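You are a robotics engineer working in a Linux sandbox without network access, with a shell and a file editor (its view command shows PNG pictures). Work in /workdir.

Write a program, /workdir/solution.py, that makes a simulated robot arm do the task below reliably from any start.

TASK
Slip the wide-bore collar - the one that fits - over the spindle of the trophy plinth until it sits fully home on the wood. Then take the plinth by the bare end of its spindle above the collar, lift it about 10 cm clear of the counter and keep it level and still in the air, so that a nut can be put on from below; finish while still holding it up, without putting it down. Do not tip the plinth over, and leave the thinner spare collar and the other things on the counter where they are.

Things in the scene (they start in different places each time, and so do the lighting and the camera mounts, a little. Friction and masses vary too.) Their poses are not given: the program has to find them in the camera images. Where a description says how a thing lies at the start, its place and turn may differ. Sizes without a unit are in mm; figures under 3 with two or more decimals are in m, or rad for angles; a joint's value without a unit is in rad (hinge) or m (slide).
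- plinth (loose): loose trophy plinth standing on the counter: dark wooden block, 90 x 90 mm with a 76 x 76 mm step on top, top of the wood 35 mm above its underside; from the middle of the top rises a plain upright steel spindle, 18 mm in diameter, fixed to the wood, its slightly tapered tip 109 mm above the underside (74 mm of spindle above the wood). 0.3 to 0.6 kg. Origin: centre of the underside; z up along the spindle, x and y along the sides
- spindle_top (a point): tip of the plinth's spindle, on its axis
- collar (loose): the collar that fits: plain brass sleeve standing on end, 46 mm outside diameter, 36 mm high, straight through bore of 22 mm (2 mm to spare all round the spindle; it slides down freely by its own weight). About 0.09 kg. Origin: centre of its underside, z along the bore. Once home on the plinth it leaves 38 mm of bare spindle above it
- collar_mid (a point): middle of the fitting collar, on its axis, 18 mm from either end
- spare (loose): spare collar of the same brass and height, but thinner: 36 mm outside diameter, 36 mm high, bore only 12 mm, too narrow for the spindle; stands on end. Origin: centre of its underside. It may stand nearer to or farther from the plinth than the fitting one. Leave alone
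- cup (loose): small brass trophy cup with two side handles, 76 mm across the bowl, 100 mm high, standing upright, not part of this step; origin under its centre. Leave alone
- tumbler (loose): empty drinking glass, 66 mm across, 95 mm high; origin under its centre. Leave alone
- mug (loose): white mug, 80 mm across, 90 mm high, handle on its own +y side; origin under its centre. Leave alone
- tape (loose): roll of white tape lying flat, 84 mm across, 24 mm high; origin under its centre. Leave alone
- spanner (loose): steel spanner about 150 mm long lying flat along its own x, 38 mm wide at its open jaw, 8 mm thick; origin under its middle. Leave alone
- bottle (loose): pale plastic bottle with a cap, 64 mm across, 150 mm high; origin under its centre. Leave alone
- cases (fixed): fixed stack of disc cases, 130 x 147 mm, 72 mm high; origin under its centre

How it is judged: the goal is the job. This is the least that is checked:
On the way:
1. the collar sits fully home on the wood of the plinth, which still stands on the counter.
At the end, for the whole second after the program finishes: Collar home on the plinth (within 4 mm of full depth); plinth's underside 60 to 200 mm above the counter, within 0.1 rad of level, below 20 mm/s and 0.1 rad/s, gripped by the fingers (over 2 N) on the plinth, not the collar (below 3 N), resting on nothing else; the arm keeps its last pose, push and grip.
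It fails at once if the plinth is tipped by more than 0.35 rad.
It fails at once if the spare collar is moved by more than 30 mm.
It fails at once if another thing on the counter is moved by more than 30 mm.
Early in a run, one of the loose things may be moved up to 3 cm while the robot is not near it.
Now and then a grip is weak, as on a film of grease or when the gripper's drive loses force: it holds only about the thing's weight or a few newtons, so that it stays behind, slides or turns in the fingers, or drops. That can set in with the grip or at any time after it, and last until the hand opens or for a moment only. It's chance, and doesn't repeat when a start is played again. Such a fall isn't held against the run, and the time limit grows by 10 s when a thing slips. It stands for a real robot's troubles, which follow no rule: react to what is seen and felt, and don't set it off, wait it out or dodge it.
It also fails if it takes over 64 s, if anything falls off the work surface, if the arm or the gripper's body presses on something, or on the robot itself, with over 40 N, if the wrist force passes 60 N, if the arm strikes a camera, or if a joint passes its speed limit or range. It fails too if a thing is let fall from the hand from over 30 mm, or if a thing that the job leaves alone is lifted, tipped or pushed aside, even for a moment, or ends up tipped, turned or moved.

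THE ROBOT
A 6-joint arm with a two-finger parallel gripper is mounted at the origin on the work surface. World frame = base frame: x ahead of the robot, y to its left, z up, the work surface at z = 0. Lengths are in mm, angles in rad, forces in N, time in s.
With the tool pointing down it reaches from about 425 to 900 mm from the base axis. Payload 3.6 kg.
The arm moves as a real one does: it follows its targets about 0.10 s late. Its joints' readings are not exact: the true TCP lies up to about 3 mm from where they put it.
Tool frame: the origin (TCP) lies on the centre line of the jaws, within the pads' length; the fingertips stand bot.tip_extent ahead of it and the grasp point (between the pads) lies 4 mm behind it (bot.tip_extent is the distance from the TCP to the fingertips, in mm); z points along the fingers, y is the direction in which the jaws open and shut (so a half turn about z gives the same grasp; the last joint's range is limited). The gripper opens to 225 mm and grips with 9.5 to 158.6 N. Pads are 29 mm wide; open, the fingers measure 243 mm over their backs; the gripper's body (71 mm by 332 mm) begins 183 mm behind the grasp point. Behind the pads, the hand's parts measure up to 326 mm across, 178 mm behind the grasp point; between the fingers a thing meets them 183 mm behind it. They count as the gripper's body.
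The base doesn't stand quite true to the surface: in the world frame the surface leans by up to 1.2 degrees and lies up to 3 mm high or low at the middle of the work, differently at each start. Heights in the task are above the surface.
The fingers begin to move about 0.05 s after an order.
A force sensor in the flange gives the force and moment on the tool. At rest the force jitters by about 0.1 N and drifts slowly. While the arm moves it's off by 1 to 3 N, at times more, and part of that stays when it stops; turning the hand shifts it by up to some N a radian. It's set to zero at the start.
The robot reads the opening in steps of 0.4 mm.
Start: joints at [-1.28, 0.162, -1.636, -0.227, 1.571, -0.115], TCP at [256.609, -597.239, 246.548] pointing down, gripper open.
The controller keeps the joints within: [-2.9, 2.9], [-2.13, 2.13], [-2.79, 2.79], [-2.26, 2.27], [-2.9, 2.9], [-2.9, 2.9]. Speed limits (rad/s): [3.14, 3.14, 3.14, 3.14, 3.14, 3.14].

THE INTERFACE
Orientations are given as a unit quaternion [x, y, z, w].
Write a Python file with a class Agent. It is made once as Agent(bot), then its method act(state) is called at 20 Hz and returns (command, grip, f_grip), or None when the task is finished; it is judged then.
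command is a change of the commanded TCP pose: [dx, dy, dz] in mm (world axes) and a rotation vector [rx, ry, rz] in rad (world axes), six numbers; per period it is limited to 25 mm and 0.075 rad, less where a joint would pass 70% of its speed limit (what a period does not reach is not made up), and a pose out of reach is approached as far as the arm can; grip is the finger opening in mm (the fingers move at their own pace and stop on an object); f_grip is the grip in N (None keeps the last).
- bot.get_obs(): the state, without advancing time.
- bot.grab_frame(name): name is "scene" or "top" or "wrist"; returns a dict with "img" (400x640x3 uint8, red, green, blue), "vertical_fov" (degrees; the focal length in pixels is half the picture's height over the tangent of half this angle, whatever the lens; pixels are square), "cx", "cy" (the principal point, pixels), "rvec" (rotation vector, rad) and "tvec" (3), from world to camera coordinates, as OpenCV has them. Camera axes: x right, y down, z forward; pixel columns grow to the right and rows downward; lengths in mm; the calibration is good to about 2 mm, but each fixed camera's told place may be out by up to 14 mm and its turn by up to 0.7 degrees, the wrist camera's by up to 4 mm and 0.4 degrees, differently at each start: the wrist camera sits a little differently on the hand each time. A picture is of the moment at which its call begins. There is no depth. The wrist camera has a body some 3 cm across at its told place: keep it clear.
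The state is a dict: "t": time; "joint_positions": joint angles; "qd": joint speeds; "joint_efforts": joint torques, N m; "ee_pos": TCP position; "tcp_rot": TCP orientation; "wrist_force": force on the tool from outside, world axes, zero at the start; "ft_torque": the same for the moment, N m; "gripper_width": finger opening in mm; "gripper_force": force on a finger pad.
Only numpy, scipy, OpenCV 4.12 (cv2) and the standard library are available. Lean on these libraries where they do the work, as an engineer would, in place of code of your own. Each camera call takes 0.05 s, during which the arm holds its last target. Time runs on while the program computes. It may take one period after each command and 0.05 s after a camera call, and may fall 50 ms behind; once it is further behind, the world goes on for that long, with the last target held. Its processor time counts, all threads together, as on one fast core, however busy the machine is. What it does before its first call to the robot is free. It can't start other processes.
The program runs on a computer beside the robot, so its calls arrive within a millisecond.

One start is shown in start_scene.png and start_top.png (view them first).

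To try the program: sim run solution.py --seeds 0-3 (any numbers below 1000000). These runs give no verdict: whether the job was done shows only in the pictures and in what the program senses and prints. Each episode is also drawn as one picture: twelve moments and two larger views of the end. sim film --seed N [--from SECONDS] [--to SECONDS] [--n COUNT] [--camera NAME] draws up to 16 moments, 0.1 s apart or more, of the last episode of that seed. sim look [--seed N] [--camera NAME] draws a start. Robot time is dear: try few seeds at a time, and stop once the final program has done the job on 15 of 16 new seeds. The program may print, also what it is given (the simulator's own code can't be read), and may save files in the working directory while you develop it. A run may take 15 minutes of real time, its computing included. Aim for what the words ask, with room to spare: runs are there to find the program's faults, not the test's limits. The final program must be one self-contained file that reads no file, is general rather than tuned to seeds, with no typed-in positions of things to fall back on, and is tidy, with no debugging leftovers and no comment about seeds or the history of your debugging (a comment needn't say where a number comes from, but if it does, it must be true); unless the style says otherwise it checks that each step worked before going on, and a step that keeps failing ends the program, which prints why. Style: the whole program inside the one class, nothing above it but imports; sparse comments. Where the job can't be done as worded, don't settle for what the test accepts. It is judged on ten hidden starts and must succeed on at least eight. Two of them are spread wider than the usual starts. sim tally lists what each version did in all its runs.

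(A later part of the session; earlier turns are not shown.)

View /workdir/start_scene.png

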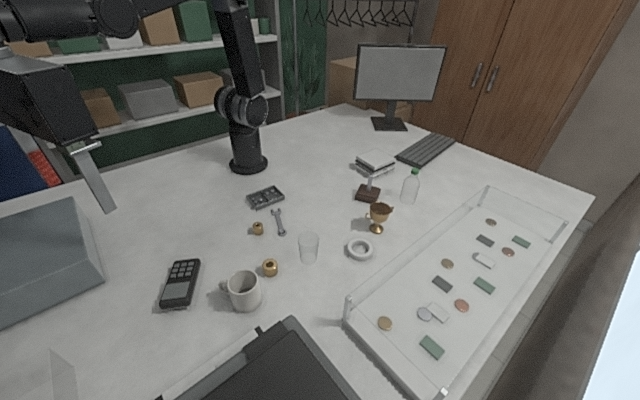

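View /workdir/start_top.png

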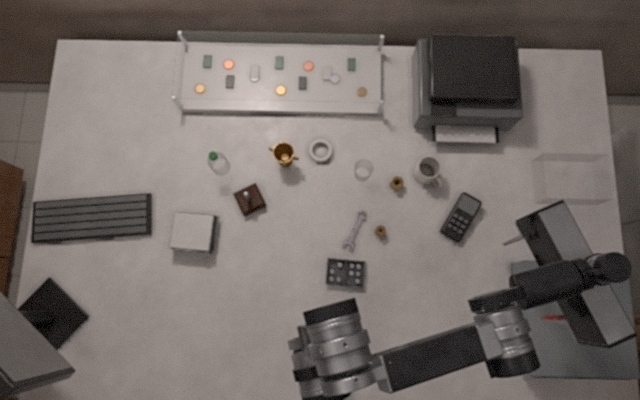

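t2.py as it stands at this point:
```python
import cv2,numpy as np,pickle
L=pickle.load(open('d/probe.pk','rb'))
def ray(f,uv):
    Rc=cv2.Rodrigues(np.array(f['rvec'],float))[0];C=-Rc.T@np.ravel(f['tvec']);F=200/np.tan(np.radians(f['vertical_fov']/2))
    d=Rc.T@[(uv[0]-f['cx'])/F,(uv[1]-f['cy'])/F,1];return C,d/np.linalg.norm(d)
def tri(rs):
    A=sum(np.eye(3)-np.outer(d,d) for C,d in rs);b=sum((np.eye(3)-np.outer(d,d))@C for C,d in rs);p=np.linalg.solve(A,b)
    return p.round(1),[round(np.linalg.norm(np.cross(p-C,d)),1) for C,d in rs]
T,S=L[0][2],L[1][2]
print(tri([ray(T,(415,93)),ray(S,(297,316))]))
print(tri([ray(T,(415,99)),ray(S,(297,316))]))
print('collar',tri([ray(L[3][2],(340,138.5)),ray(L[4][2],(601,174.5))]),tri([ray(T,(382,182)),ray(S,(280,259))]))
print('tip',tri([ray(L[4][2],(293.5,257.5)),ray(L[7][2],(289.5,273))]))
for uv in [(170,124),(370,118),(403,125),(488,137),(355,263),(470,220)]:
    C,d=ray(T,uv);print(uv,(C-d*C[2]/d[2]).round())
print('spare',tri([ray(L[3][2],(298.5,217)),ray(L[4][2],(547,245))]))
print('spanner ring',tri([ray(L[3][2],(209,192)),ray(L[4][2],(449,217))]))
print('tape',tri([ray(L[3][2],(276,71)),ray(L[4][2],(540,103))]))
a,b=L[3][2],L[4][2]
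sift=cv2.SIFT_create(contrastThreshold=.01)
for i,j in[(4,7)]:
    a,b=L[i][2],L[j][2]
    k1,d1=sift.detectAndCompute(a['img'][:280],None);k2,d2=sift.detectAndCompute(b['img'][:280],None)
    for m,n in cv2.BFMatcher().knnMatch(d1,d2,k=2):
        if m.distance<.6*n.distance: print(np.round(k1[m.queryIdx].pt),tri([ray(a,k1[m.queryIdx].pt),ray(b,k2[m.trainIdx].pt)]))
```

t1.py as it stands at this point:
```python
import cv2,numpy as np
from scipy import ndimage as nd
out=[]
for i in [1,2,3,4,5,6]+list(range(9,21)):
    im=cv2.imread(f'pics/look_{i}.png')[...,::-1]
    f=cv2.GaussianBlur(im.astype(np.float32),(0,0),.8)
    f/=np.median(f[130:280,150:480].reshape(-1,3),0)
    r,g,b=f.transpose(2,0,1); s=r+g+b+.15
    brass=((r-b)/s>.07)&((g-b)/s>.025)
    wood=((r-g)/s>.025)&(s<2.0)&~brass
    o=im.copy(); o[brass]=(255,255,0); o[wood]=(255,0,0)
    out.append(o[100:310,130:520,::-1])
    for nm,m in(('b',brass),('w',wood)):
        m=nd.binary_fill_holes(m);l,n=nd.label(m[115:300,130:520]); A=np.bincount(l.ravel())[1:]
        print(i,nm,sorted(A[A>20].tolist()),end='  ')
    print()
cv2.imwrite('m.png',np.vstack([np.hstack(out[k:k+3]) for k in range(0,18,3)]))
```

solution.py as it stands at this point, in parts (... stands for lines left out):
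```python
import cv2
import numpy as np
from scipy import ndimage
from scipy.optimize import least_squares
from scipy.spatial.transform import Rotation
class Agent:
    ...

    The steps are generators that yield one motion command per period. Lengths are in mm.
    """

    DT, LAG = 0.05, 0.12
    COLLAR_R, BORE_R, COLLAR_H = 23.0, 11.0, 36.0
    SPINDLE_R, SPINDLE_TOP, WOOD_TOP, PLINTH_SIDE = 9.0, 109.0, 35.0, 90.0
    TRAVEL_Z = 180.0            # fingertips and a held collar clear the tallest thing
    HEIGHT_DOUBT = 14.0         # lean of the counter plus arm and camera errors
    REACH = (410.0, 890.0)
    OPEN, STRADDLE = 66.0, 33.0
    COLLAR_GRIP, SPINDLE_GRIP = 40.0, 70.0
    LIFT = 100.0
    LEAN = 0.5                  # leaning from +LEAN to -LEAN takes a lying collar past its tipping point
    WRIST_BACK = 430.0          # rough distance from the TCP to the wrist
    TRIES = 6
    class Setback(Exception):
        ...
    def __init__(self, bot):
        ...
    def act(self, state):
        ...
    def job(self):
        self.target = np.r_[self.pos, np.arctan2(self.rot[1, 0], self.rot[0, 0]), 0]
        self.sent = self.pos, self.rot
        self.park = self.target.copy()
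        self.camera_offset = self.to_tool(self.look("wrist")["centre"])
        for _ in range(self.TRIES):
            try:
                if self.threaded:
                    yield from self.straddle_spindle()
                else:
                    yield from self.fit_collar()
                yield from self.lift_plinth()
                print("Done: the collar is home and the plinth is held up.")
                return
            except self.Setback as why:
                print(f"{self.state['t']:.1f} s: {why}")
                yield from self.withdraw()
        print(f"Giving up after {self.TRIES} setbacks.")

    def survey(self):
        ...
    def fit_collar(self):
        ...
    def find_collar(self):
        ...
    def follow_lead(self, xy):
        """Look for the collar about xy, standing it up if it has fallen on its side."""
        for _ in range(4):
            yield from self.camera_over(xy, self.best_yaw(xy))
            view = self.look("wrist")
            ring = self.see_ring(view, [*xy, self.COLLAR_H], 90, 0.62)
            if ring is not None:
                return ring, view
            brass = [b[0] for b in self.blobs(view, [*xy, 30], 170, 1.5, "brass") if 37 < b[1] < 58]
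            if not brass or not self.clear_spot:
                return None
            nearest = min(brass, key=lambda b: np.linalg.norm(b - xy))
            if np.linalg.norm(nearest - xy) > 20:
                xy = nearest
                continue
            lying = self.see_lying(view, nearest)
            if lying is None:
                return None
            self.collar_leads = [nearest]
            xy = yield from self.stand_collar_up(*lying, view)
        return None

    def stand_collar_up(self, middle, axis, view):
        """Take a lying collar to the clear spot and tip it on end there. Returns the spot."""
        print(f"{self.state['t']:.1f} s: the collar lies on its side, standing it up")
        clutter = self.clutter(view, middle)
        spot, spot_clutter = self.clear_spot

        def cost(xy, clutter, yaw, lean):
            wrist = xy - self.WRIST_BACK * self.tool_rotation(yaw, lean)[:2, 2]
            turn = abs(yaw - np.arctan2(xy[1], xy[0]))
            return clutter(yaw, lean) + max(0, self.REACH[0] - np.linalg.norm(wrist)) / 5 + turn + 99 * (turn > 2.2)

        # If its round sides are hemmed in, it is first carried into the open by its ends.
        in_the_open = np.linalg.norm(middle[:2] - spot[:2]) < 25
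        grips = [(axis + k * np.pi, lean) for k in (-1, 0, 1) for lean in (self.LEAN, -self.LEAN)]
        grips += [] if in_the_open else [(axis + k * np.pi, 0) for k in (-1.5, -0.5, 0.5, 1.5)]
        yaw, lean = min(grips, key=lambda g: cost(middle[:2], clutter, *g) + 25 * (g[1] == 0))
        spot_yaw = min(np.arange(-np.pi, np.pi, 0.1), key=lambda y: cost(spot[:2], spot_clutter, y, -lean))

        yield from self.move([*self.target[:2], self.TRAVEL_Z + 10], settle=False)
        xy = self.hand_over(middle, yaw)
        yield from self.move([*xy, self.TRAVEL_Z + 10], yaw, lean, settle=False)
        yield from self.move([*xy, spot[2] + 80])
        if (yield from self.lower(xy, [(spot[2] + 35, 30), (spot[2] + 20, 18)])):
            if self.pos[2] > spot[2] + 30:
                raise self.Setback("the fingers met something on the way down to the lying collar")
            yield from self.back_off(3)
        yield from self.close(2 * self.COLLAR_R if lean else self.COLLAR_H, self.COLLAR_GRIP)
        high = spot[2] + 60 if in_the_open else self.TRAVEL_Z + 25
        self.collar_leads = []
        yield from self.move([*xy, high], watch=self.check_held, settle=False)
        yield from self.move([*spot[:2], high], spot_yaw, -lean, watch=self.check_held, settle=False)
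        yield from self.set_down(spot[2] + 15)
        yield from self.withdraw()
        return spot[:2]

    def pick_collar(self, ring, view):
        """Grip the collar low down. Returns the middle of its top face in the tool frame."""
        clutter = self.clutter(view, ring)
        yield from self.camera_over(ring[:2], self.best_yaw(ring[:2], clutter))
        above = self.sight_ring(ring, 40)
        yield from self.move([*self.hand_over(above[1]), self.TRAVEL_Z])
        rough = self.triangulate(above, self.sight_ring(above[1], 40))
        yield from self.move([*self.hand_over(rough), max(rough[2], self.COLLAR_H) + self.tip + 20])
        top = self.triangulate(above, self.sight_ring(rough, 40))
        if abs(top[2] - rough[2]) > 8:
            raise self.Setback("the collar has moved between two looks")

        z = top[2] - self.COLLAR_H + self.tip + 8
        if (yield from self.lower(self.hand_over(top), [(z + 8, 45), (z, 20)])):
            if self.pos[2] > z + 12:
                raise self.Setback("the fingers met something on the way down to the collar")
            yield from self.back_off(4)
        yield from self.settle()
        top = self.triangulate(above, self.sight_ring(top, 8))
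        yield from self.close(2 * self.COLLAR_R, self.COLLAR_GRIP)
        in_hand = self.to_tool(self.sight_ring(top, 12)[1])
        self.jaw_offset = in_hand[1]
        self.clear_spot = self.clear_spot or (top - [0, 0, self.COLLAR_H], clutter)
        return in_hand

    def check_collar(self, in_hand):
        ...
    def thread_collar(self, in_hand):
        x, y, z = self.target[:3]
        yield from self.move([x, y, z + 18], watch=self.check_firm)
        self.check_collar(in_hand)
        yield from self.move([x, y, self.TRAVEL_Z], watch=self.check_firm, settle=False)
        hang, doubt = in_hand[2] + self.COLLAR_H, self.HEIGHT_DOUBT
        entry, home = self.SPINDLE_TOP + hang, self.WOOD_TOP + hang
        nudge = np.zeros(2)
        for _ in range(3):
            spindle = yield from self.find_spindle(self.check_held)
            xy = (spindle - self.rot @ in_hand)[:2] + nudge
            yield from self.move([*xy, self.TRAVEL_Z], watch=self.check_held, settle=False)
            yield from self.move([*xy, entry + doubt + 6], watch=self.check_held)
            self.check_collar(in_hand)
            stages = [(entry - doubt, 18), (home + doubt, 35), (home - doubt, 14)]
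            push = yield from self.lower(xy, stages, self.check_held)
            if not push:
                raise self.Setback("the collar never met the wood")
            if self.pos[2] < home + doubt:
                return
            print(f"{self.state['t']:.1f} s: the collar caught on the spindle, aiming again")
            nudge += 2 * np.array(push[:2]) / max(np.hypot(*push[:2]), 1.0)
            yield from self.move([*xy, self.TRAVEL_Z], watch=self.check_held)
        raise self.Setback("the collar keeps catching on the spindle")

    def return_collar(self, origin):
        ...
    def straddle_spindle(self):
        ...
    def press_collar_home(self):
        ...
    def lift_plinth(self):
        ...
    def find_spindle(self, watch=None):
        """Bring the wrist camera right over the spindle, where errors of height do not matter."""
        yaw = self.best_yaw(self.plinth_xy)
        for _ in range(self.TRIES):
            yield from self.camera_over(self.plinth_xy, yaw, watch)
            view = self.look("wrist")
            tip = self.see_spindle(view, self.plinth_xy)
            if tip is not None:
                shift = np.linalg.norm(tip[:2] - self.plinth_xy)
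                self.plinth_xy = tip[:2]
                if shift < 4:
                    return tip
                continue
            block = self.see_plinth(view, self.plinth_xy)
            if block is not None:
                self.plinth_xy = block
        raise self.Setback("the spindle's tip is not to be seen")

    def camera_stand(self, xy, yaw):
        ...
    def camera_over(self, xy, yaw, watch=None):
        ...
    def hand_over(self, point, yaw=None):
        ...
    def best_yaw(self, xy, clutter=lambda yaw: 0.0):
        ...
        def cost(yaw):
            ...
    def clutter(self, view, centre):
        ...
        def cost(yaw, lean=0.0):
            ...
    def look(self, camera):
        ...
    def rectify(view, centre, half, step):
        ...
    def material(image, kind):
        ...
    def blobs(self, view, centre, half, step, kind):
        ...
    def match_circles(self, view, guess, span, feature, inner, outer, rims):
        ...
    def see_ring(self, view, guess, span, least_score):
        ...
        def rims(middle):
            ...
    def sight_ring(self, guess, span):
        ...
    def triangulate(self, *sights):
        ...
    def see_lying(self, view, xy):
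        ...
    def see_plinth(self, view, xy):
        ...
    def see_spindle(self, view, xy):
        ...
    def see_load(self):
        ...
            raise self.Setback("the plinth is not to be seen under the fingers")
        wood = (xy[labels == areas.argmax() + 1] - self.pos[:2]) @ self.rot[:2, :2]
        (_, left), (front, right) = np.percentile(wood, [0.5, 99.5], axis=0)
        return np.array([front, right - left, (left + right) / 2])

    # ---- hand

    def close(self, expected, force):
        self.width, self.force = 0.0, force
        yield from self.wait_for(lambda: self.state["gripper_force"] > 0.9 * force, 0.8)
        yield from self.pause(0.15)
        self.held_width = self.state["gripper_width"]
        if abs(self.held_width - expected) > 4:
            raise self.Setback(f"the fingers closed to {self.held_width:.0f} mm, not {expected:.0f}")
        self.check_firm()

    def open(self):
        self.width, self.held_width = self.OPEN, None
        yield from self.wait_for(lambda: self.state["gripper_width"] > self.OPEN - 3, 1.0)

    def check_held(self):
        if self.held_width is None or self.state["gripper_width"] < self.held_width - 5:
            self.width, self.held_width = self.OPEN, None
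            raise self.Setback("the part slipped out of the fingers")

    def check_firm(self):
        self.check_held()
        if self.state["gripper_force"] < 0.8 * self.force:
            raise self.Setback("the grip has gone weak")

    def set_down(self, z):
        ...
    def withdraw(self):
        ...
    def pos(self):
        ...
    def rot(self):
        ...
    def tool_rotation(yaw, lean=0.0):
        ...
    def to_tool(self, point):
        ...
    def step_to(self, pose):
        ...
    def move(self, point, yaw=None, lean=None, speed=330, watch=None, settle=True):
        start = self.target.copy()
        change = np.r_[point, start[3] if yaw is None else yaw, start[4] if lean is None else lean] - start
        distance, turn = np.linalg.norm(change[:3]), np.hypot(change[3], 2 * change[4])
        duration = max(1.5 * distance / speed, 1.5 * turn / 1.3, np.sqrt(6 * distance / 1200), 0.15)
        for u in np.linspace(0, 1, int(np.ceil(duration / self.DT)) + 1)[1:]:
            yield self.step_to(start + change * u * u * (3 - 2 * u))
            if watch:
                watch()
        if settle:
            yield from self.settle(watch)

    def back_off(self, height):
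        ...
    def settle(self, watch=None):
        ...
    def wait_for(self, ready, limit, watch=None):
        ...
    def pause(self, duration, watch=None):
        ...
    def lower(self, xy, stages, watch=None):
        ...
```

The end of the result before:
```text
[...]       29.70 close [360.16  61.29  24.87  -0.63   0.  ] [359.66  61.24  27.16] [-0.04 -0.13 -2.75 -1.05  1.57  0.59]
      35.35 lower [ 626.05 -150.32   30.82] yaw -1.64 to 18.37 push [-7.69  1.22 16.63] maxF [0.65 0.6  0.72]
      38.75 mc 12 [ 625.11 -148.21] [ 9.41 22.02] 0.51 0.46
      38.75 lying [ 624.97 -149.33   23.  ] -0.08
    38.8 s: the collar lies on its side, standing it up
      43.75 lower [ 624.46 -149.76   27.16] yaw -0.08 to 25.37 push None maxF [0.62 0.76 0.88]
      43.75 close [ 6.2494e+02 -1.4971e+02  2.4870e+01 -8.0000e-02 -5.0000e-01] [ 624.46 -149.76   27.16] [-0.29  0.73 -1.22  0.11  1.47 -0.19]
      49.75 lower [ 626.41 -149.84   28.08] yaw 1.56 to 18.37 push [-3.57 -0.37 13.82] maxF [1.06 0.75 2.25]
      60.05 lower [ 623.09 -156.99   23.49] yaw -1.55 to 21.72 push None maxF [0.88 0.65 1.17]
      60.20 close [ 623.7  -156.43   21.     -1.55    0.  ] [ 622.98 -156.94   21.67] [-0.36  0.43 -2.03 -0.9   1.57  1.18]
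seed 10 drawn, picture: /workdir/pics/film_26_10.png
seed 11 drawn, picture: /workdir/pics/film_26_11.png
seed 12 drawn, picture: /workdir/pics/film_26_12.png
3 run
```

```bash
cd /workdir; sim film --seed 10 --from 25.7 --to 27.2 --n 16 --camera wrist
```

```text
picture: /workdir/pics/part_2_10.png
```

View /workdir/pics/part_2_10.png

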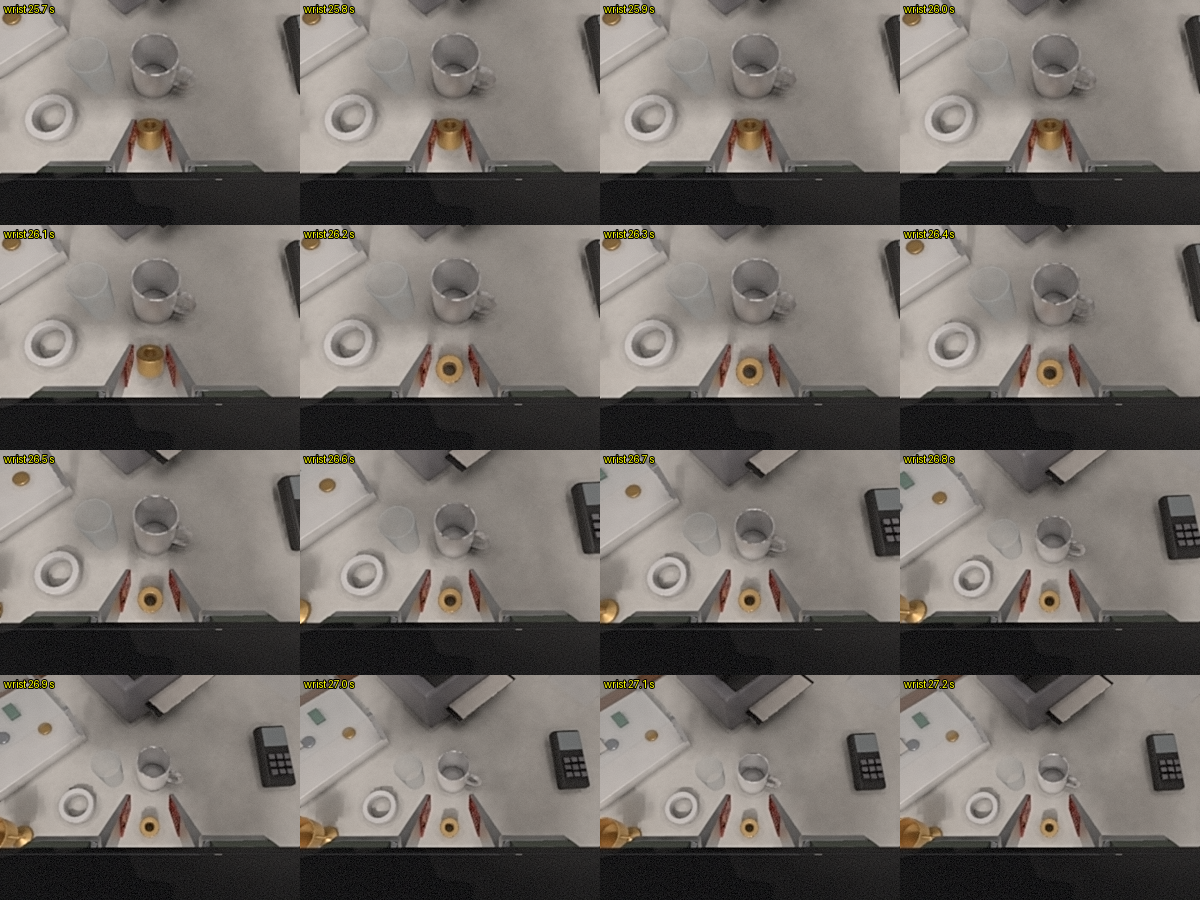

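```bash
cd /workdir; python3 - <<'E'
s=open('solution.py').read()
def sub(a,b,new):
    global s
    i=s.index(a); j=s.index(b,i); s=s[:i]+new+s[j:]
def rep(a,b,n=1):
    global s
    assert s.count(a)==n,(a,s.count(a)); s=s.replace(a,b)
sub("    def close","    def open",'''    def close(self, expected, force):
        for regrip in (False, True):
            if regrip:
                print(f"{self.state['t']:.1f} s: the grip is weak, gripping again")
                yield from self.open(expected + 14)
            self.width, self.force = 0.0, force
            yield from self.wait_for(self.firm, 0.8)
            yield from self.pause(0.15)
            self.held_width = self.state["gripper_width"]
            if abs(self.held_width - expected) > 4:
                raise self.Setback(f"the fingers closed to {self.held_width:.0f} mm, not {expected:.0f}")
            if self.firm():
                return
        raise self.Setback("the grip stays weak")

    def firm(self):
        return self.state["gripper_force"] > 0.92 * self.force

''')
sub("    def open","    def check_held",'''    def open(self, width=OPEN):
        self.width, self.held_width = width, None
        yield from self.wait_for(lambda: self.state["gripper_width"] > width - 3, 1.0)

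''')
rep('if self.state["gripper_force"] < 0.8 * self.force:','if not self.firm():')
rep("TRAVEL_Z = 180.0 ","TRAVEL_Z = 192.0 ")
rep('''            yield self.step_to(start + change * u * u * (3 - 2 * u))
''','''            pose = start + change * u * u * (3 - 2 * u)
            pose[:2] *= max(1, nearest / np.linalg.norm(pose[:2]))
            yield self.step_to(pose)
''')
rep("        for u in np.linspace(0, 1, int","        nearest = min(self.REACH[0], np.linalg.norm(start[:2]), np.linalg.norm(point[:2]))\n        for u in np.linspace(0, 1, int")
rep('''        raise self.Setback("the spindle's tip''','''        self.collar_leads, self.threaded = [], False
        raise self.Setback("the spindle's tip''')
rep("max(0, self.REACH[0] - np.linalg.norm(wrist)) / 5 + turn + 99 * (turn > 2.2)","cramped / 3 + turn + 99 * (turn > 2.2)")
rep("            turn = abs(yaw - np","            cramped = max(0, self.REACH[0] + 120 * abs(lean) - np.linalg.norm(wrist))\n            turn = abs(yaw - np")
rep("self.TRAVEL_Z + 25","self.TRAVEL_Z + 15")
rep("        yield from self.move([*self.target[:2], self.TRAVEL_Z + 10], settle=False)\n","")
rep("self.TRAVEL_Z + 10]","self.TRAVEL_Z]")
rep("        for _ in range(self.TRIES):\n            yield from self.camera_over(self.plinth_xy","        for _ in range(4):\n            yield from self.camera_over(self.plinth_xy")
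open('solution.py','w').write(s)
E
for s in $(seq 30 49); do sim look --seed $s --camera top >/dev/null; done
cat > t10.py <<'E'
import pickle,numpy as np,solution,cv2,glob
class B: tip_extent=8
b=B();a=solution.Agent(b);F=pickle.load(open('d/probe.pk','rb'))[0][2]
for i in [1,2,3,4,5,6]+list(range(9,41)):
    b.grab_frame=lambda _:dict(F,img=cv2.imread(f'pics/look_{i}.png')[...,::-1]);v=a.look('')
    print(i,*[[(int(p[0]),int(p[1]),int(z)) for p,z in a.blobs(v,[0,0,30],890,3.,k) if 300<np.linalg.norm(p)<890 and z>20] for k in('wood','brass')])
E
python3 t10.py; cat solution.py
```

```text
1 [(107, 865, 22), (132, -739, 44), (464, 257, 87)] [(459, -142, 36), (582, -202, 46), (716, 223, 79)]
2 [(167, -755, 47), (452, 77, 90)] [(407, -161, 37), (590, -225, 48), (645, 295, 81)]
3 [(82, -728, 50), (525, 173, 90)] [(523, -385, 49), (549, -20, 36), (703, 135, 76)]
4 [(55, -703, 31), (367, -650, 20), (643, 84, 92)] [(463, -7, 35), (568, -331, 47), (765, 148, 81)]
5 [(175, -762, 47), (423, 140, 89)] [(393, -207, 37), (472, -177, 47), (681, 147, 81)]
6 [(80, -707, 33), (428, 276, 85)] [(449, -149, 42), (553, -335, 35), (719, 318, 77)]
9 [(107, -692, 41), (629, 209, 88)] [(460, -28, 36), (577, -161, 47), (779, 93, 83)]
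10 [(86, -729, 28), (512, 201, 88)] [(465, -137, 44), (481, -348, 36), (635, 137, 77)]
11 [(153, -758, 37), (378, 207, 88)] [(527, -161, 38), (600, -128, 48), (652, 102, 80)]
12 [(116, -733, 48), (509, 249, 87)] [(456, -80, 34), (521, -360, 47), (720, 262, 78)]
13 [(114, -718, 48), (445, 106, 88)] [(450, -258, 40), (587, -168, 51), (669, 103, 78)]
14 [(106, -740, 42), (477, 237, 86)] [(440, -166, 37), (588, -168, 48), (769, 52, 77)]
15 [(49, -720, 33), (402, 243, 90)] [(441, -289, 48), (448, -105, 37), (722, 237, 84)]
16 [(97, -749, 42), (546, 47, 89)] [(456, -245, 46), (457, -342, 36), (679, 116, 79)]
17 [(69, -696, 32), (539, 237, 90)] [(541, -249, 37), (668, -31, 48), (792, 216, 83)]
18 [(120, -739, 39), (564, 252, 87)] [(495, -176, 49), (533, -255, 40), (667, 176, 77)]
19 [(209, -775, 34), (434, 176, 88)] [(432, -123, 44), (457, -354, 32), (606, 119, 78)]
20 [(189, -766, 55), (394, 71, 87)] [(530, -106, 45), (572, -244, 36), (678, 246, 79)]
21 [(107, -755, 39), (397, 141, 89)] [(483, -252, 36), (494, -174, 44), (675, 210, 76)]
22 [(164, -766, 21), (404, 234, 90)] [(559, -79, 38), (575, -276, 46), (636, 81, 79)]
23 [(152, -750, 47), (424, 193, 91)] [(441, -307, 36), (509, -2, 44), (671, 89, 78)]
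24 [(100, -746, 45), (571, 78, 92)] [(438, -352, 49), (597, -90, 38), (675, -3, 83)]
25 [(128, -743, 44), (543, 266, 85), (640, 134, 40)] [(421, -228, 36), (501, -160, 45), (615, 135, 59)]
26 [(93, -753, 33), (455, 93, 85)] [(529, -202, 44), (567, -279, 37), (702, 149, 74)]
27 [(188, -758, 43), (564, 200, 89)] [(411, -368, 45), (623, -46, 38), (717, 119, 76)]
28 [(122, -781, 49), (444, 263, 92), (598, -371, 36)] [(500, -406, 49), (581, -64, 36), (621, 216, 80)]
29 [(120, -745, 39), (585, 200, 90)] [(449, -308, 39), (575, -205, 47), (679, 77, 75)]
30 [(162, -749, 44), (563, 273, 93)] [(499, -277, 44), (504, -125, 51), (700, 199, 82)]
31 [(92, -748, 49), (479, 154, 88)] [(458, -44, 45), (537, -388, 38), (622, 213, 79)]
32 [(126, -739, 35), (507, 195, 85)] [(433, -173, 47), (511, -247, 38), (673, 116, 52)]
33 [(185, -760, 44), (451, 82, 87)] [(460, -53, 34), (549, -265, 50), (683, 194, 74)]
34 [(82, -727, 43), (505, 144, 91)] [(474, -148, 36), (548, -213, 47), (695, 82, 82)]
35 [(145, -760, 51), (465, 247, 91)] [(390, -198, 35), (562, -290, 49), (680, 94, 76)]
36 [(89, -727, 35), (526, 74, 91)] [(417, -368, 40), (461, -42, 49), (674, 144, 82)]
37 [(146, -735, 39), (665, 89, 91)] [(543, -263, 48), (677, 210, 81), (659, -209, 41)]
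38 [(110, -746, 54), (618, 214, 91)] [(509, -354, 48), (552, -163, 38), (725, 287, 80)]
39 [(70, -724, 44), (420, 124, 90)] [(389, -328, 38), (623, -33, 50), (656, 79, 79)]
40 [(75, -724, 47), (415, 257, 88)] [(426, -174, 33), (549, -280, 44), (766, 123, 73)]
import cv2
import numpy as np
from scipy import ndimage
from scipy.optimize import least_squares
from scipy.spatial.transform import Rotation


class Agent:
    """Fits the wide-bore collar on the plinth's spindle, then holds the plinth up by the spindle.

    The steps are generators that yield one motion command per period. Lengths are in mm.
    """

    DT, LAG = 0.05, 0.12
    COLLAR_R, BORE_R, COLLAR_H = 23.0, 11.0, 36.0
    SPINDLE_R, SPINDLE_TOP, WOOD_TOP, PLINTH_SIDE = 9.0, 109.0, 35.0, 90.0
    TRAVEL_Z = 192.0            # fingertips and a held collar clear the tallest thing
    HEIGHT_DOUBT = 14.0         # lean of the counter plus arm and camera errors
    REACH = (410.0, 890.0)
    OPEN, STRADDLE = 66.0, 33.0
    COLLAR_GRIP, SPINDLE_GRIP = 40.0, 70.0
    LIFT = 100.0
    LEAN = 0.5                  # leaning from +LEAN to -LEAN takes a lying collar past its tipping point
    WRIST_BACK = 430.0          # rough distance from the TCP to the wrist
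    TRIES = 6

    class Setback(Exception):
        """A step did not work."""

    def __init__(self, bot):
        self.bot = bot
        self.tip = bot.tip_extent
        self.state = None
        self.target = None      # x, y, z, yaw, lean about the jaws' axis
        self.sent = None        # position and rotation that the commands so far add up to
        self.park = None
        self.width, self.force = self.OPEN, self.COLLAR_GRIP
        self.held_width = None
        self.camera_offset = None
        self.collar_leads = []  # places to look for the collar, best first
        self.plinth_xy = None
        self.threaded = False
        self.clear_spot = None  # where the collar first stood, and the clutter about it
        self.jaw_offset = 0.0   # where the wrist camera sees the middle of the jaws, along tool y
        self.steps = self.job()

    def act(self, state):
        self.state = state
        command = next(self.steps, None)
        return None if command is None else (command, self.width, self.force)

    # ---- the job

    def job(self):
        self.target = np.r_[self.pos, np.arctan2(self.rot[1, 0], self.rot[0, 0]), 0]
        self.sent = self.pos, self.rot
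        self.park = self.target.copy()
        self.camera_offset = self.to_tool(self.look("wrist")["centre"])
        for _ in range(self.TRIES):
            try:
                if self.threaded:
                    yield from self.straddle_spindle()
                else:
                    yield from self.fit_collar()
                yield from self.lift_plinth()
                print("Done: the collar is home and the plinth is held up.")
                return
            except self.Setback as why:
                print(f"{self.state['t']:.1f} s: {why}")
                yield from self.withdraw()
        print(f"Giving up after {self.TRIES} setbacks.")

    def survey(self):
        """Rough places of the plinth and of anything that may be the collar, from above."""
        if np.linalg.norm(self.target - self.park) > 1:
            yield from self.move(self.park[:3], self.park[3])
        view = self.look("top")
        brass, wood = (
            [b for b in self.blobs(view, [0, 0, 30], self.REACH[1], 3.0, kind)
             if self.REACH[0] - 110 < np.linalg.norm(b[0]) < self.REACH[1]]
            for kind in ("brass", "wood"))
        brass = sorted((b for b in brass if 25 < b[1] < 70), key=lambda b: abs(b[1] - 50))
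        wood = sorted((b for b in wood if 60 < b[1] < 120), key=lambda b: abs(b[1] - self.PLINTH_SIDE))
        if not wood or not brass:
            raise self.Setback("the top camera does not show both the plinth and a collar")
        self.plinth_xy = wood[0][0]
        self.collar_leads = [b[0] for b in brass[:3]]

    def fit_collar(self):
        ring, view = yield from self.find_collar()
        spindle = self.see_spindle(view, ring[:2])
        if spindle is not None and np.linalg.norm(spindle[:2] - ring[:2]) < 6:
            self.plinth_xy, self.threaded = spindle[:2], True
            yield from self.straddle_spindle()
            return
        in_hand = yield from self.pick_collar(ring, view)
        origin = np.r_[self.target[:2], self.pos[2], self.target[3]]
        try:
            yield from self.thread_collar(in_hand)
        except self.Setback:
            yield from self.return_collar(origin)
            raise
        self.threaded = True
        top_z = self.pos[2] - in_hand[2]
        yield from self.open()
        yield from self.move([*self.target[:2], top_z + self.tip + 17])
        yield from self.press_collar_home()

    def find_collar(self):
        for fresh in (False, True):
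            if fresh:
                yield from self.survey()
            for xy in self.collar_leads:
                found = yield from self.follow_lead(xy)
                if found:
                    self.collar_leads = [found[0][:2]]
                    return found
        self.collar_leads = []
        raise self.Setback("the wide-bore collar is not to be seen")

    def follow_lead(self, xy):
        """Look for the collar about xy, standing it up if it has fallen on its side."""
        for _ in range(4):
            yield from self.camera_over(xy, self.best_yaw(xy))
            view = self.look("wrist")
            ring = self.see_ring(view, [*xy, self.COLLAR_H], 90, 0.62)
            if ring is not None:
                return ring, view
            brass = [b[0] for b in self.blobs(view, [*xy, 30], 170, 1.5, "brass") if 37 < b[1] < 58]
            if not brass or not self.clear_spot:
                return None
            nearest = min(brass, key=lambda b: np.linalg.norm(b - xy))
            if np.linalg.norm(nearest - xy) > 20:
                xy = nearest
                continue
            lying = self.see_lying(view, nearest)
            if lying is None:
                return None
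            self.collar_leads = [nearest]
            xy = yield from self.stand_collar_up(*lying, view)
        return None

    def stand_collar_up(self, middle, axis, view):
        """Take a lying collar to the clear spot and tip it on end there. Returns the spot."""
        print(f"{self.state['t']:.1f} s: the collar lies on its side, standing it up")
        clutter = self.clutter(view, middle)
        spot, spot_clutter = self.clear_spot

        def cost(xy, clutter, yaw, lean):
            wrist = xy - self.WRIST_BACK * self.tool_rotation(yaw, lean)[:2, 2]
            cramped = max(0, self.REACH[0] + 120 * abs(lean) - np.linalg.norm(wrist))
            turn = abs(yaw - np.arctan2(xy[1], xy[0]))
            return clutter(yaw, lean) + cramped / 3 + turn + 99 * (turn > 2.2)

        # If its round sides are hemmed in, it is first carried into the open by its ends.
        in_the_open = np.linalg.norm(middle[:2] - spot[:2]) < 25
        grips = [(axis + k * np.pi, lean) for k in (-1, 0, 1) for lean in (self.LEAN, -self.LEAN)]
        grips += [] if in_the_open else [(axis + k * np.pi, 0) for k in (-1.5, -0.5, 0.5, 1.5)]
        yaw, lean = min(grips, key=lambda g: cost(middle[:2], clutter, *g) + 25 * (g[1] == 0))
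        spot_yaw = min(np.arange(-np.pi, np.pi, 0.1), key=lambda y: cost(spot[:2], spot_clutter, y, -lean))

        xy = self.hand_over(middle, yaw)
        yield from self.move([*xy, self.TRAVEL_Z], yaw, lean, settle=False)
        yield from self.move([*xy, spot[2] + 80])
        if (yield from self.lower(xy, [(spot[2] + 35, 30), (spot[2] + 20, 18)])):
            if self.pos[2] > spot[2] + 30:
                raise self.Setback("the fingers met something on the way down to the lying collar")
            yield from self.back_off(3)
        yield from self.close(2 * self.COLLAR_R if lean else self.COLLAR_H, self.COLLAR_GRIP)
        high = spot[2] + 60 if in_the_open else self.TRAVEL_Z + 15
        self.collar_leads = []
        yield from self.move([*xy, high], watch=self.check_held, settle=False)
        yield from self.move([*spot[:2], high], spot_yaw, -lean, watch=self.check_held, settle=False)
        yield from self.set_down(spot[2] + 15)
        yield from self.withdraw()
        return spot[:2]

    def pick_collar(self, ring, view):
        """Grip the collar low down. Returns the middle of its top face in the tool frame."""
        clutter = self.clutter(view, ring)
        yield from self.camera_over(ring[:2], self.best_yaw(ring[:2], clutter))
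        above = self.sight_ring(ring, 40)
        yield from self.move([*self.hand_over(above[1]), self.TRAVEL_Z])
        rough = self.triangulate(above, self.sight_ring(above[1], 40))
        yield from self.move([*self.hand_over(rough), max(rough[2], self.COLLAR_H) + self.tip + 20])
        top = self.triangulate(above, self.sight_ring(rough, 40))
        if abs(top[2] - rough[2]) > 8:
            raise self.Setback("the collar has moved between two looks")

        z = top[2] - self.COLLAR_H + self.tip + 8
        if (yield from self.lower(self.hand_over(top), [(z + 8, 45), (z, 20)])):
            if self.pos[2] > z + 12:
                raise self.Setback("the fingers met something on the way down to the collar")
            yield from self.back_off(4)
        yield from self.settle()
        top = self.triangulate(above, self.sight_ring(top, 8))
        yield from self.close(2 * self.COLLAR_R, self.COLLAR_GRIP)
        in_hand = self.to_tool(self.sight_ring(top, 12)[1])
        self.jaw_offset = in_hand[1]
        self.clear_spot = self.clear_spot or (top - [0, 0, self.COLLAR_H], clutter)
        return in_hand

    def check_collar(self, in_hand):
        seen = self.to_tool(self.sight_ring(self.pos + self.rot @ in_hand, 12)[1])
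        if np.linalg.norm(seen - in_hand) > 2.2:
            raise self.Setback("the collar has shifted in the fingers")

    def thread_collar(self, in_hand):
        x, y, z = self.target[:3]
        yield from self.move([x, y, z + 18], watch=self.check_firm)
        self.check_collar(in_hand)
        yield from self.move([x, y, self.TRAVEL_Z], watch=self.check_firm, settle=False)
        hang, doubt = in_hand[2] + self.COLLAR_H, self.HEIGHT_DOUBT
        entry, home = self.SPINDLE_TOP + hang, self.WOOD_TOP + hang
        nudge = np.zeros(2)
        for _ in range(3):
            spindle = yield from self.find_spindle(self.check_held)
            xy = (spindle - self.rot @ in_hand)[:2] + nudge
            yield from self.move([*xy, self.TRAVEL_Z], watch=self.check_held, settle=False)
            yield from self.move([*xy, entry + doubt + 6], watch=self.check_held)
            self.check_collar(in_hand)
            stages = [(entry - doubt, 18), (home + doubt, 35), (home - doubt, 14)]
            push = yield from self.lower(xy, stages, self.check_held)
            if not push:
                raise self.Setback("the collar never met the wood")
            if self.pos[2] < home + doubt:
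                return
            print(f"{self.state['t']:.1f} s: the collar caught on the spindle, aiming again")
            nudge += 2 * np.array(push[:2]) / max(np.hypot(*push[:2]), 1.0)
            yield from self.move([*xy, self.TRAVEL_Z], watch=self.check_held)
        raise self.Setback("the collar keeps catching on the spindle")

    def return_collar(self, origin):
        """Stand the collar back where it came from if it is still in the hand, else note where it went."""
        x, y, z, yaw = origin
        try:
            self.check_held()
            if np.linalg.norm(self.target[:2] - (x, y)) > 5:
                yield from self.move([*self.target[:2], self.TRAVEL_Z], watch=self.check_held, settle=False)
                yield from self.move([x, y, self.TRAVEL_Z], yaw, watch=self.check_held, settle=False)
< truncated lines 279-358 >
...(yaw) + out_of_reach / 20 + 0.3 * abs(yaw - self.target[3]) + 0.4 * abs(yaw - bearing)

        return min(bearing + np.linspace(-1.8, 1.8, 37), key=cost)

    def clutter(self, view, centre):
        """Cost of a yaw: how many edges of other things lie about where the fingers would go."""
        image, xy = self.rectify(view, centre, 90, 1.5)
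        edges = np.abs(ndimage.gaussian_laplace(np.log(image.mean(2) + 0.05), 1.3))
        d = xy - centre[:2]
        near = np.linalg.norm(d, axis=2)
        weight = np.clip((edges - 0.007) / 0.01, 0, 1) * (near > self.COLLAR_R + 17)

        def cost(yaw, lean=0.0):
            along, across = (d @ self.tool_rotation(yaw)[:2, :2]).transpose(2, 0, 1)
            overhang = -50 * np.sin(lean)
            gap = np.hypot(np.maximum(np.abs(along - overhang) - abs(overhang) - 15, 0),
                           np.maximum(np.abs(np.abs(across) - self.OPEN / 2 - 5) - 5, 0))
            return (weight * np.exp(-(gap / 20) ** 2)).sum() / 15

        return cost

    # ---- vision

    def look(self, camera):
        frame = self.bot.grab_frame(camera)
        rot = Rotation.from_rotvec(np.ravel(frame["rvec"])).as_matrix()
        image = frame["img"].astype(np.float32)
        counter = np.median(image[60:280:4, 120:520:4].reshape(-1, 3), axis=0)
        return {"image": image / counter, "rot": rot, "centre": -rot.T @ np.ravel(frame["tvec"]),
                "focal": image.shape[0] / 2 / np.tan(np.radians(frame["vertical_fov"]) / 2),
                "principal": np.array([frame["cx"], frame["cy"]])}

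    @staticmethod
    def rectify(view, centre, half, step):
        """The picture laid on the level plane through centre, and the x, y of each of its cells."""
        ticks = np.arange(-half, half + step / 2, step)
        xy = np.dstack(np.meshgrid(centre[0] + ticks, centre[1] + ticks, indexing="ij"))
        rays = (np.dstack([xy, np.full(xy.shape[:2], centre[2])]) - view["centre"]) @ view["rot"].T
        pixels = (rays[..., :2] / rays[..., 2:] * view["focal"] + view["principal"]).astype(np.float32)
        return cv2.remap(view["image"], pixels, None, cv2.INTER_LINEAR, borderValue=(1, 1, 1)), xy

    @staticmethod
    def material(image, kind):
        r, g, b = cv2.split(cv2.GaussianBlur(image, (0, 0), 1.0))
        total = r + g + b + 0.15
        brass = (r - b > 0.05 * total) & (g - b > 0.7 * (r - g))
        if kind == "brass":
            return brass
        wood = (r - g > 0.02 * total) & (r < 1.9 * g) & (total < 2.2) & ~brass
        return ndimage.binary_opening(wood, iterations=2)

    def blobs(self, view, centre, half, step, kind):
        """Middle and root of the area of each brass or wooden patch."""
        image, xy = self.rectify(view, centre, half, step)
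        mask = ndimage.binary_fill_holes(self.material(image, kind))
        _, _, stats, middles = cv2.connectedComponentsWithStats(mask.astype(np.uint8))
        return [(xy[0, 0] + middle[::-1] * step, np.sqrt(area) * step)
                for middle, area in zip(middles[1:], stats[1:, cv2.CC_STAT_AREA])]

    def match_circles(self, view, guess, span, feature, inner, outer, rims):
        """Find an annulus or disc where the feature is high, then fit circles with a common middle to its rims.

        rims(middle) lists (radius, angles, +1 or -1 as the feature rises or falls outwards).
        Returns the middle, the radii, the match score and the median misfit.
        """
        step, margin = 0.5, outer + 5
        image, xy = self.rectify(view, guess, span + margin, step)
        level = cv2.GaussianBlur(feature(*cv2.split(image)), (0, 0), 1.2)
        ticks = np.arange(-margin, margin + step / 2, step)
        radius = np.hypot(*np.meshgrid(ticks, ticks))
        template = ((radius >= inner) & (radius <= outer)).astype(np.float32)
        _, score, _, corner = cv2.minMaxLoc(cv2.matchTemplate(level, template, cv2.TM_CCOEFF_NORMED))
        middle = xy[0, 0] + np.array(corner[::-1]) * step + margin
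        for reach in (3.0, 2.0):
            traces, sizes = [], []
            for size, angles, sign in rims(middle):
                outward = np.c_[np.cos(angles), np.sin(angles)]
                points = middle + outward[:, None] * (size + np.arange(-reach, reach, 0.1))[:, None]
                profile = ndimage.map_coordinates(level, np.moveaxis((points - xy[0, 0]) / step, 2, 0), order=1)
                slope = ndimage.gaussian_filter1d(sign * profile, 4, order=1, mode="nearest")
                traces.append(points[np.arange(len(angles)), slope.argmax(1)])
                sizes.append(size)
            fit = least_squares(
                lambda p: np.concatenate([np.linalg.norm(t - p[:2], axis=1) - r for t, r in zip(traces, p[2:])]),
                np.r_[middle, sizes], loss="cauchy", f_scale=0.5)
            middle = fit.x[:2]
        return middle, fit.x[2:], score, np.median(np.abs(fit.fun))

    def see_ring(self, view, guess, span, least_score):
        """Middle of the wide-bore collar's top face, on the level plane through guess."""
        angles = np.linspace(0, 2 * np.pi, 72, endpoint=False)

        def rims(middle):
            away = middle - view["centre"][:2]
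            outline = np.cos(angles) * away[0] + np.sin(angles) * away[1] > -self.COLLAR_R / 2
            return [(self.BORE_R, angles, 1), (self.COLLAR_R, angles[outline], -1)]

        middle, (bore, outer), score, misfit = self.match_circles(
            view, guess, span, lambda r, g, b: g - b, self.BORE_R, self.COLLAR_R, rims)
        if score < least_score or misfit > 0.8 or abs(bore - self.BORE_R) > 2 or abs(outer - self.COLLAR_R) > 2.5:
            return None
        return np.r_[middle, guess[2]]

    def sight_ring(self, guess, span):
        """Camera's place and a point on its line of sight to the collar, once that is identified."""
        view = self.look("wrist")
        ring = self.see_ring(view, guess, span, 0.5)
        if ring is None:
            raise self.Setback("the collar is not where it should be")
        return view["centre"], ring

    def triangulate(self, *sights):
        rays = [(point - eye) / np.linalg.norm(point - eye) for eye, point in sights]
        across = np.array([np.eye(3) - np.outer(ray, ray) for ray in rays])
        eyes = np.concatenate([a @ eye for a, (eye, _) in zip(across, sights)])
        point, miss = np.linalg.lstsq(across.reshape(-1, 3), eyes, rcond=None)[:2]
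        if np.sqrt(miss.sum()) > 2 or not -self.HEIGHT_DOUBT < point[2] - self.COLLAR_H < 2 * self.WOOD_TOP:
            raise self.Setback("the collar has moved between two looks")
        return point

    def see_lying(self, view, xy):
        """Middle and heading of a collar on its side: from above, an oblong shaded in stripes along its axis."""
        image, grid = self.rectify(view, [*xy, self.COLLAR_R + 6], 45, 0.5)
        yellow = cv2.GaussianBlur(image[..., 1] - image[..., 2], (0, 0), 1.5)
        core = np.linalg.norm(grid - xy, axis=2) < 14
        labels, _ = ndimage.label(yellow > 0.4 * np.median(yellow[core]))
        cells = grid[labels == np.bincount(labels[core]).argmax()]
        middle, sides, angle = cv2.minAreaRect(cells.astype(np.float32))
        if len(cells) * 0.5 ** 2 < 0.85 * np.prod(sides) or min(sides) < 33 or not 41 < max(sides) < 52:
            return None
        slopes = np.dstack(np.gradient(cv2.GaussianBlur(image.sum(2), (0, 0), 2)))[core]
        axis = min(np.radians([angle, angle - 90]), key=lambda a: np.abs(slopes @ [np.cos(a), np.sin(a)]).sum())
        return np.r_[middle, self.COLLAR_R], axis

    def see_plinth(self, view, xy):
        blocks = [b for b in self.blobs(view, [*xy, 25], 130, 1.5, "wood") if 65 < b[1] < 115]
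        return max(blocks, key=lambda b: b[1])[0] if blocks else None

    def see_spindle(self, view, xy):
        block = self.see_plinth(view, xy)
        if block is None:
            return None
        angles = np.linspace(0, 2 * np.pi, 48, endpoint=False)
        middle, (radius,), score, misfit = self.match_circles(
            view, [*block, self.SPINDLE_TOP - 3], 14, lambda r, g, b: np.minimum(b - 0.6 * r, 0.3),
            0, self.SPINDLE_R, lambda _: [(self.SPINDLE_R, angles, -1)])
        if score < 0.55 or misfit > 0.7 or abs(radius - self.SPINDLE_R) > 1.8:
            return None
        return np.r_[middle, self.SPINDLE_TOP]

    def see_load(self):
        """Front, width and middle of the wood's outline under the fingers; a slide or a tilt changes them."""
        image, xy = self.rectify(self.look("wrist"), self.pos - [0, 0, self.tip + 55], 85, 1.0)
        labels, count = ndimage.label(self.material(image, "wood"))
        areas = np.bincount(labels.ravel())[1:]
        if count == 0 or areas.max() < 1500:
            raise self.Setback("the plinth is not to be seen under the fingers")
        wood = (xy[labels == areas.argmax() + 1] - self.pos[:2]) @ self.rot[:2, :2]
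        (_, left), (front, right) = np.percentile(wood, [0.5, 99.5], axis=0)
        return np.array([front, right - left, (left + right) / 2])

    # ---- hand

    def close(self, expected, force):
        for regrip in (False, True):
            if regrip:
                print(f"{self.state['t']:.1f} s: the grip is weak, gripping again")
                yield from self.open(expected + 14)
            self.width, self.force = 0.0, force
            yield from self.wait_for(self.firm, 0.8)
            yield from self.pause(0.15)
            self.held_width = self.state["gripper_width"]
            if abs(self.held_width - expected) > 4:
                raise self.Setback(f"the fingers closed to {self.held_width:.0f} mm, not {expected:.0f}")
            if self.firm():
                return
        raise self.Setback("the grip stays weak")

    def firm(self):
        return self.state["gripper_force"] > 0.92 * self.force

    def open(self, width=OPEN):
        self.width, self.held_width = width, None
        yield from self.wait_for(lambda: self.state["gripper_width"] > width - 3, 1.0)

    def check_held(self):
        if self.held_width is None or self.state["gripper_width"] < self.held_width - 5:
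            self.width, self.held_width = self.OPEN, None
            raise self.Setback("the part slipped out of the fingers")

    def check_firm(self):
        self.check_held()
        if not self.firm():
            raise self.Setback("the grip has gone weak")

    def set_down(self, z):
        """Lower a part picked up at height z, which may have slid down in the fingers, until it stands."""
        xy = self.target[:2].copy()
        yield from self.move([*xy, min(z + 32, self.pos[2])], watch=self.check_held)
        yield from self.lower(xy, [(z - 2, 20)], self.check_held)

    def withdraw(self):
        yield from self.open()
        yield from self.move([*self.target[:2], max(self.target[2], self.TRAVEL_Z)], settle=False)
        yield from self.move(self.target[:3], lean=0, settle=False)

    # ---- arm

    @property
    def pos(self):
        return np.array(self.state["ee_pos"])

    @property
    def rot(self):
        return Rotation.from_quat(self.state["tcp_rot"]).as_matrix()

    @staticmethod
    def tool_rotation(yaw, lean=0.0):
        """Hand pointing down, its fingertips leant towards its own +x by lean."""
        return Rotation.from_euler("xyz", [np.pi, -lean, yaw]).as_matrix()

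    def to_tool(self, point):
        return self.rot.T @ (point - self.pos)

    def step_to(self, pose):
        self.target = np.array(pose)
        position, rotation = self.sent
        shift = pose[:3] - position
        turn = Rotation.from_matrix(self.tool_rotation(*pose[3:]) @ rotation.T).as_rotvec()
        shift /= max(1, np.linalg.norm(shift) / 22)
        turn /= max(1, np.linalg.norm(turn) / 0.07)
        self.sent = position + shift, Rotation.from_rotvec(turn).as_matrix() @ rotation
        return np.r_[shift, turn]

    def move(self, point, yaw=None, lean=None, speed=330, watch=None, settle=True):
        start = self.target.copy()
        change = np.r_[point, start[3] if yaw is None else yaw, start[4] if lean is None else lean] - start
        distance, turn = np.linalg.norm(change[:3]), np.hypot(change[3], 2 * change[4])
        duration = max(1.5 * distance / speed, 1.5 * turn / 1.3, np.sqrt(6 * distance / 1200), 0.15)
        nearest = min(self.REACH[0], np.linalg.norm(start[:2]), np.linalg.norm(point[:2]))
        for u in np.linspace(0, 1, int(np.ceil(duration / self.DT)) + 1)[1:]:
            pose = start + change * u * u * (3 - 2 * u)
            pose[:2] *= max(1, nearest / np.linalg.norm(pose[:2]))
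            yield self.step_to(pose)
            if watch:
                watch()
        if settle:
            yield from self.settle(watch)

    def back_off(self, height):
        """Rise from a touch. The joints stick when they reverse, so wait until the arm has really risen."""
        z = self.pos[2] + height
        yield from self.move([*self.target[:2], z + 4], settle=False)
        yield from self.wait_for(lambda: self.pos[2] > z - 3, 1.5)
        yield from self.move([*self.target[:2], z + 1])
        if self.pos[2] < z - 3:
            raise self.Setback("the arm did not rise from the touch")

    def settle(self, watch=None):
        yield from self.pause(0.15, watch)
        yield from self.wait_for(lambda: np.abs(self.state["qd"]).max() < 0.012, 0.7, watch)
        if np.linalg.norm(self.pos - self.target[:3]) > 12:
            self.sent, self.target[:3] = (self.pos, self.rot), self.pos
            raise self.Setback("the arm did not get to where it was sent")

    def wait_for(self, ready, limit, watch=None):
        for _ in range(round(limit / self.DT)):
            if ready():
                return
            yield np.zeros(6)
            if watch:
                watch()

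    def pause(self, duration, watch=None):
        yield from self.wait_for(lambda: False, duration, watch)

    def lower(self, xy, stages, watch=None):
        """Go down on the line through xy, by stages of (height, speed). Returns the force of a touch, if any."""
        yield self.step_to(np.r_[xy, self.target[2:]])
        yield from self.pause(self.DT, watch)
        free = np.array(self.state["wrist_force"])
        speed = 0.0
        for z, top_speed in stages:
            while self.pos[2] - speed * self.LAG > z and self.target[2] > z - 8:
                speed += np.clip(top_speed - speed, -8, 8)
                command = self.step_to(self.target - [0, 0, speed * self.DT, 0, 0])
                astray = xy - self.pos[:2]
                command[:2] += 0.1 * (astray - np.clip(astray, -0.8, 0.8))
                yield command
                if watch:
                    watch()
                push = self.state["wrist_force"] - free
                if push[2] > 4:
                    yield self.step_to(np.r_[xy, self.pos[2], self.target[3:]])
                    return tuple(push)
        return None
```

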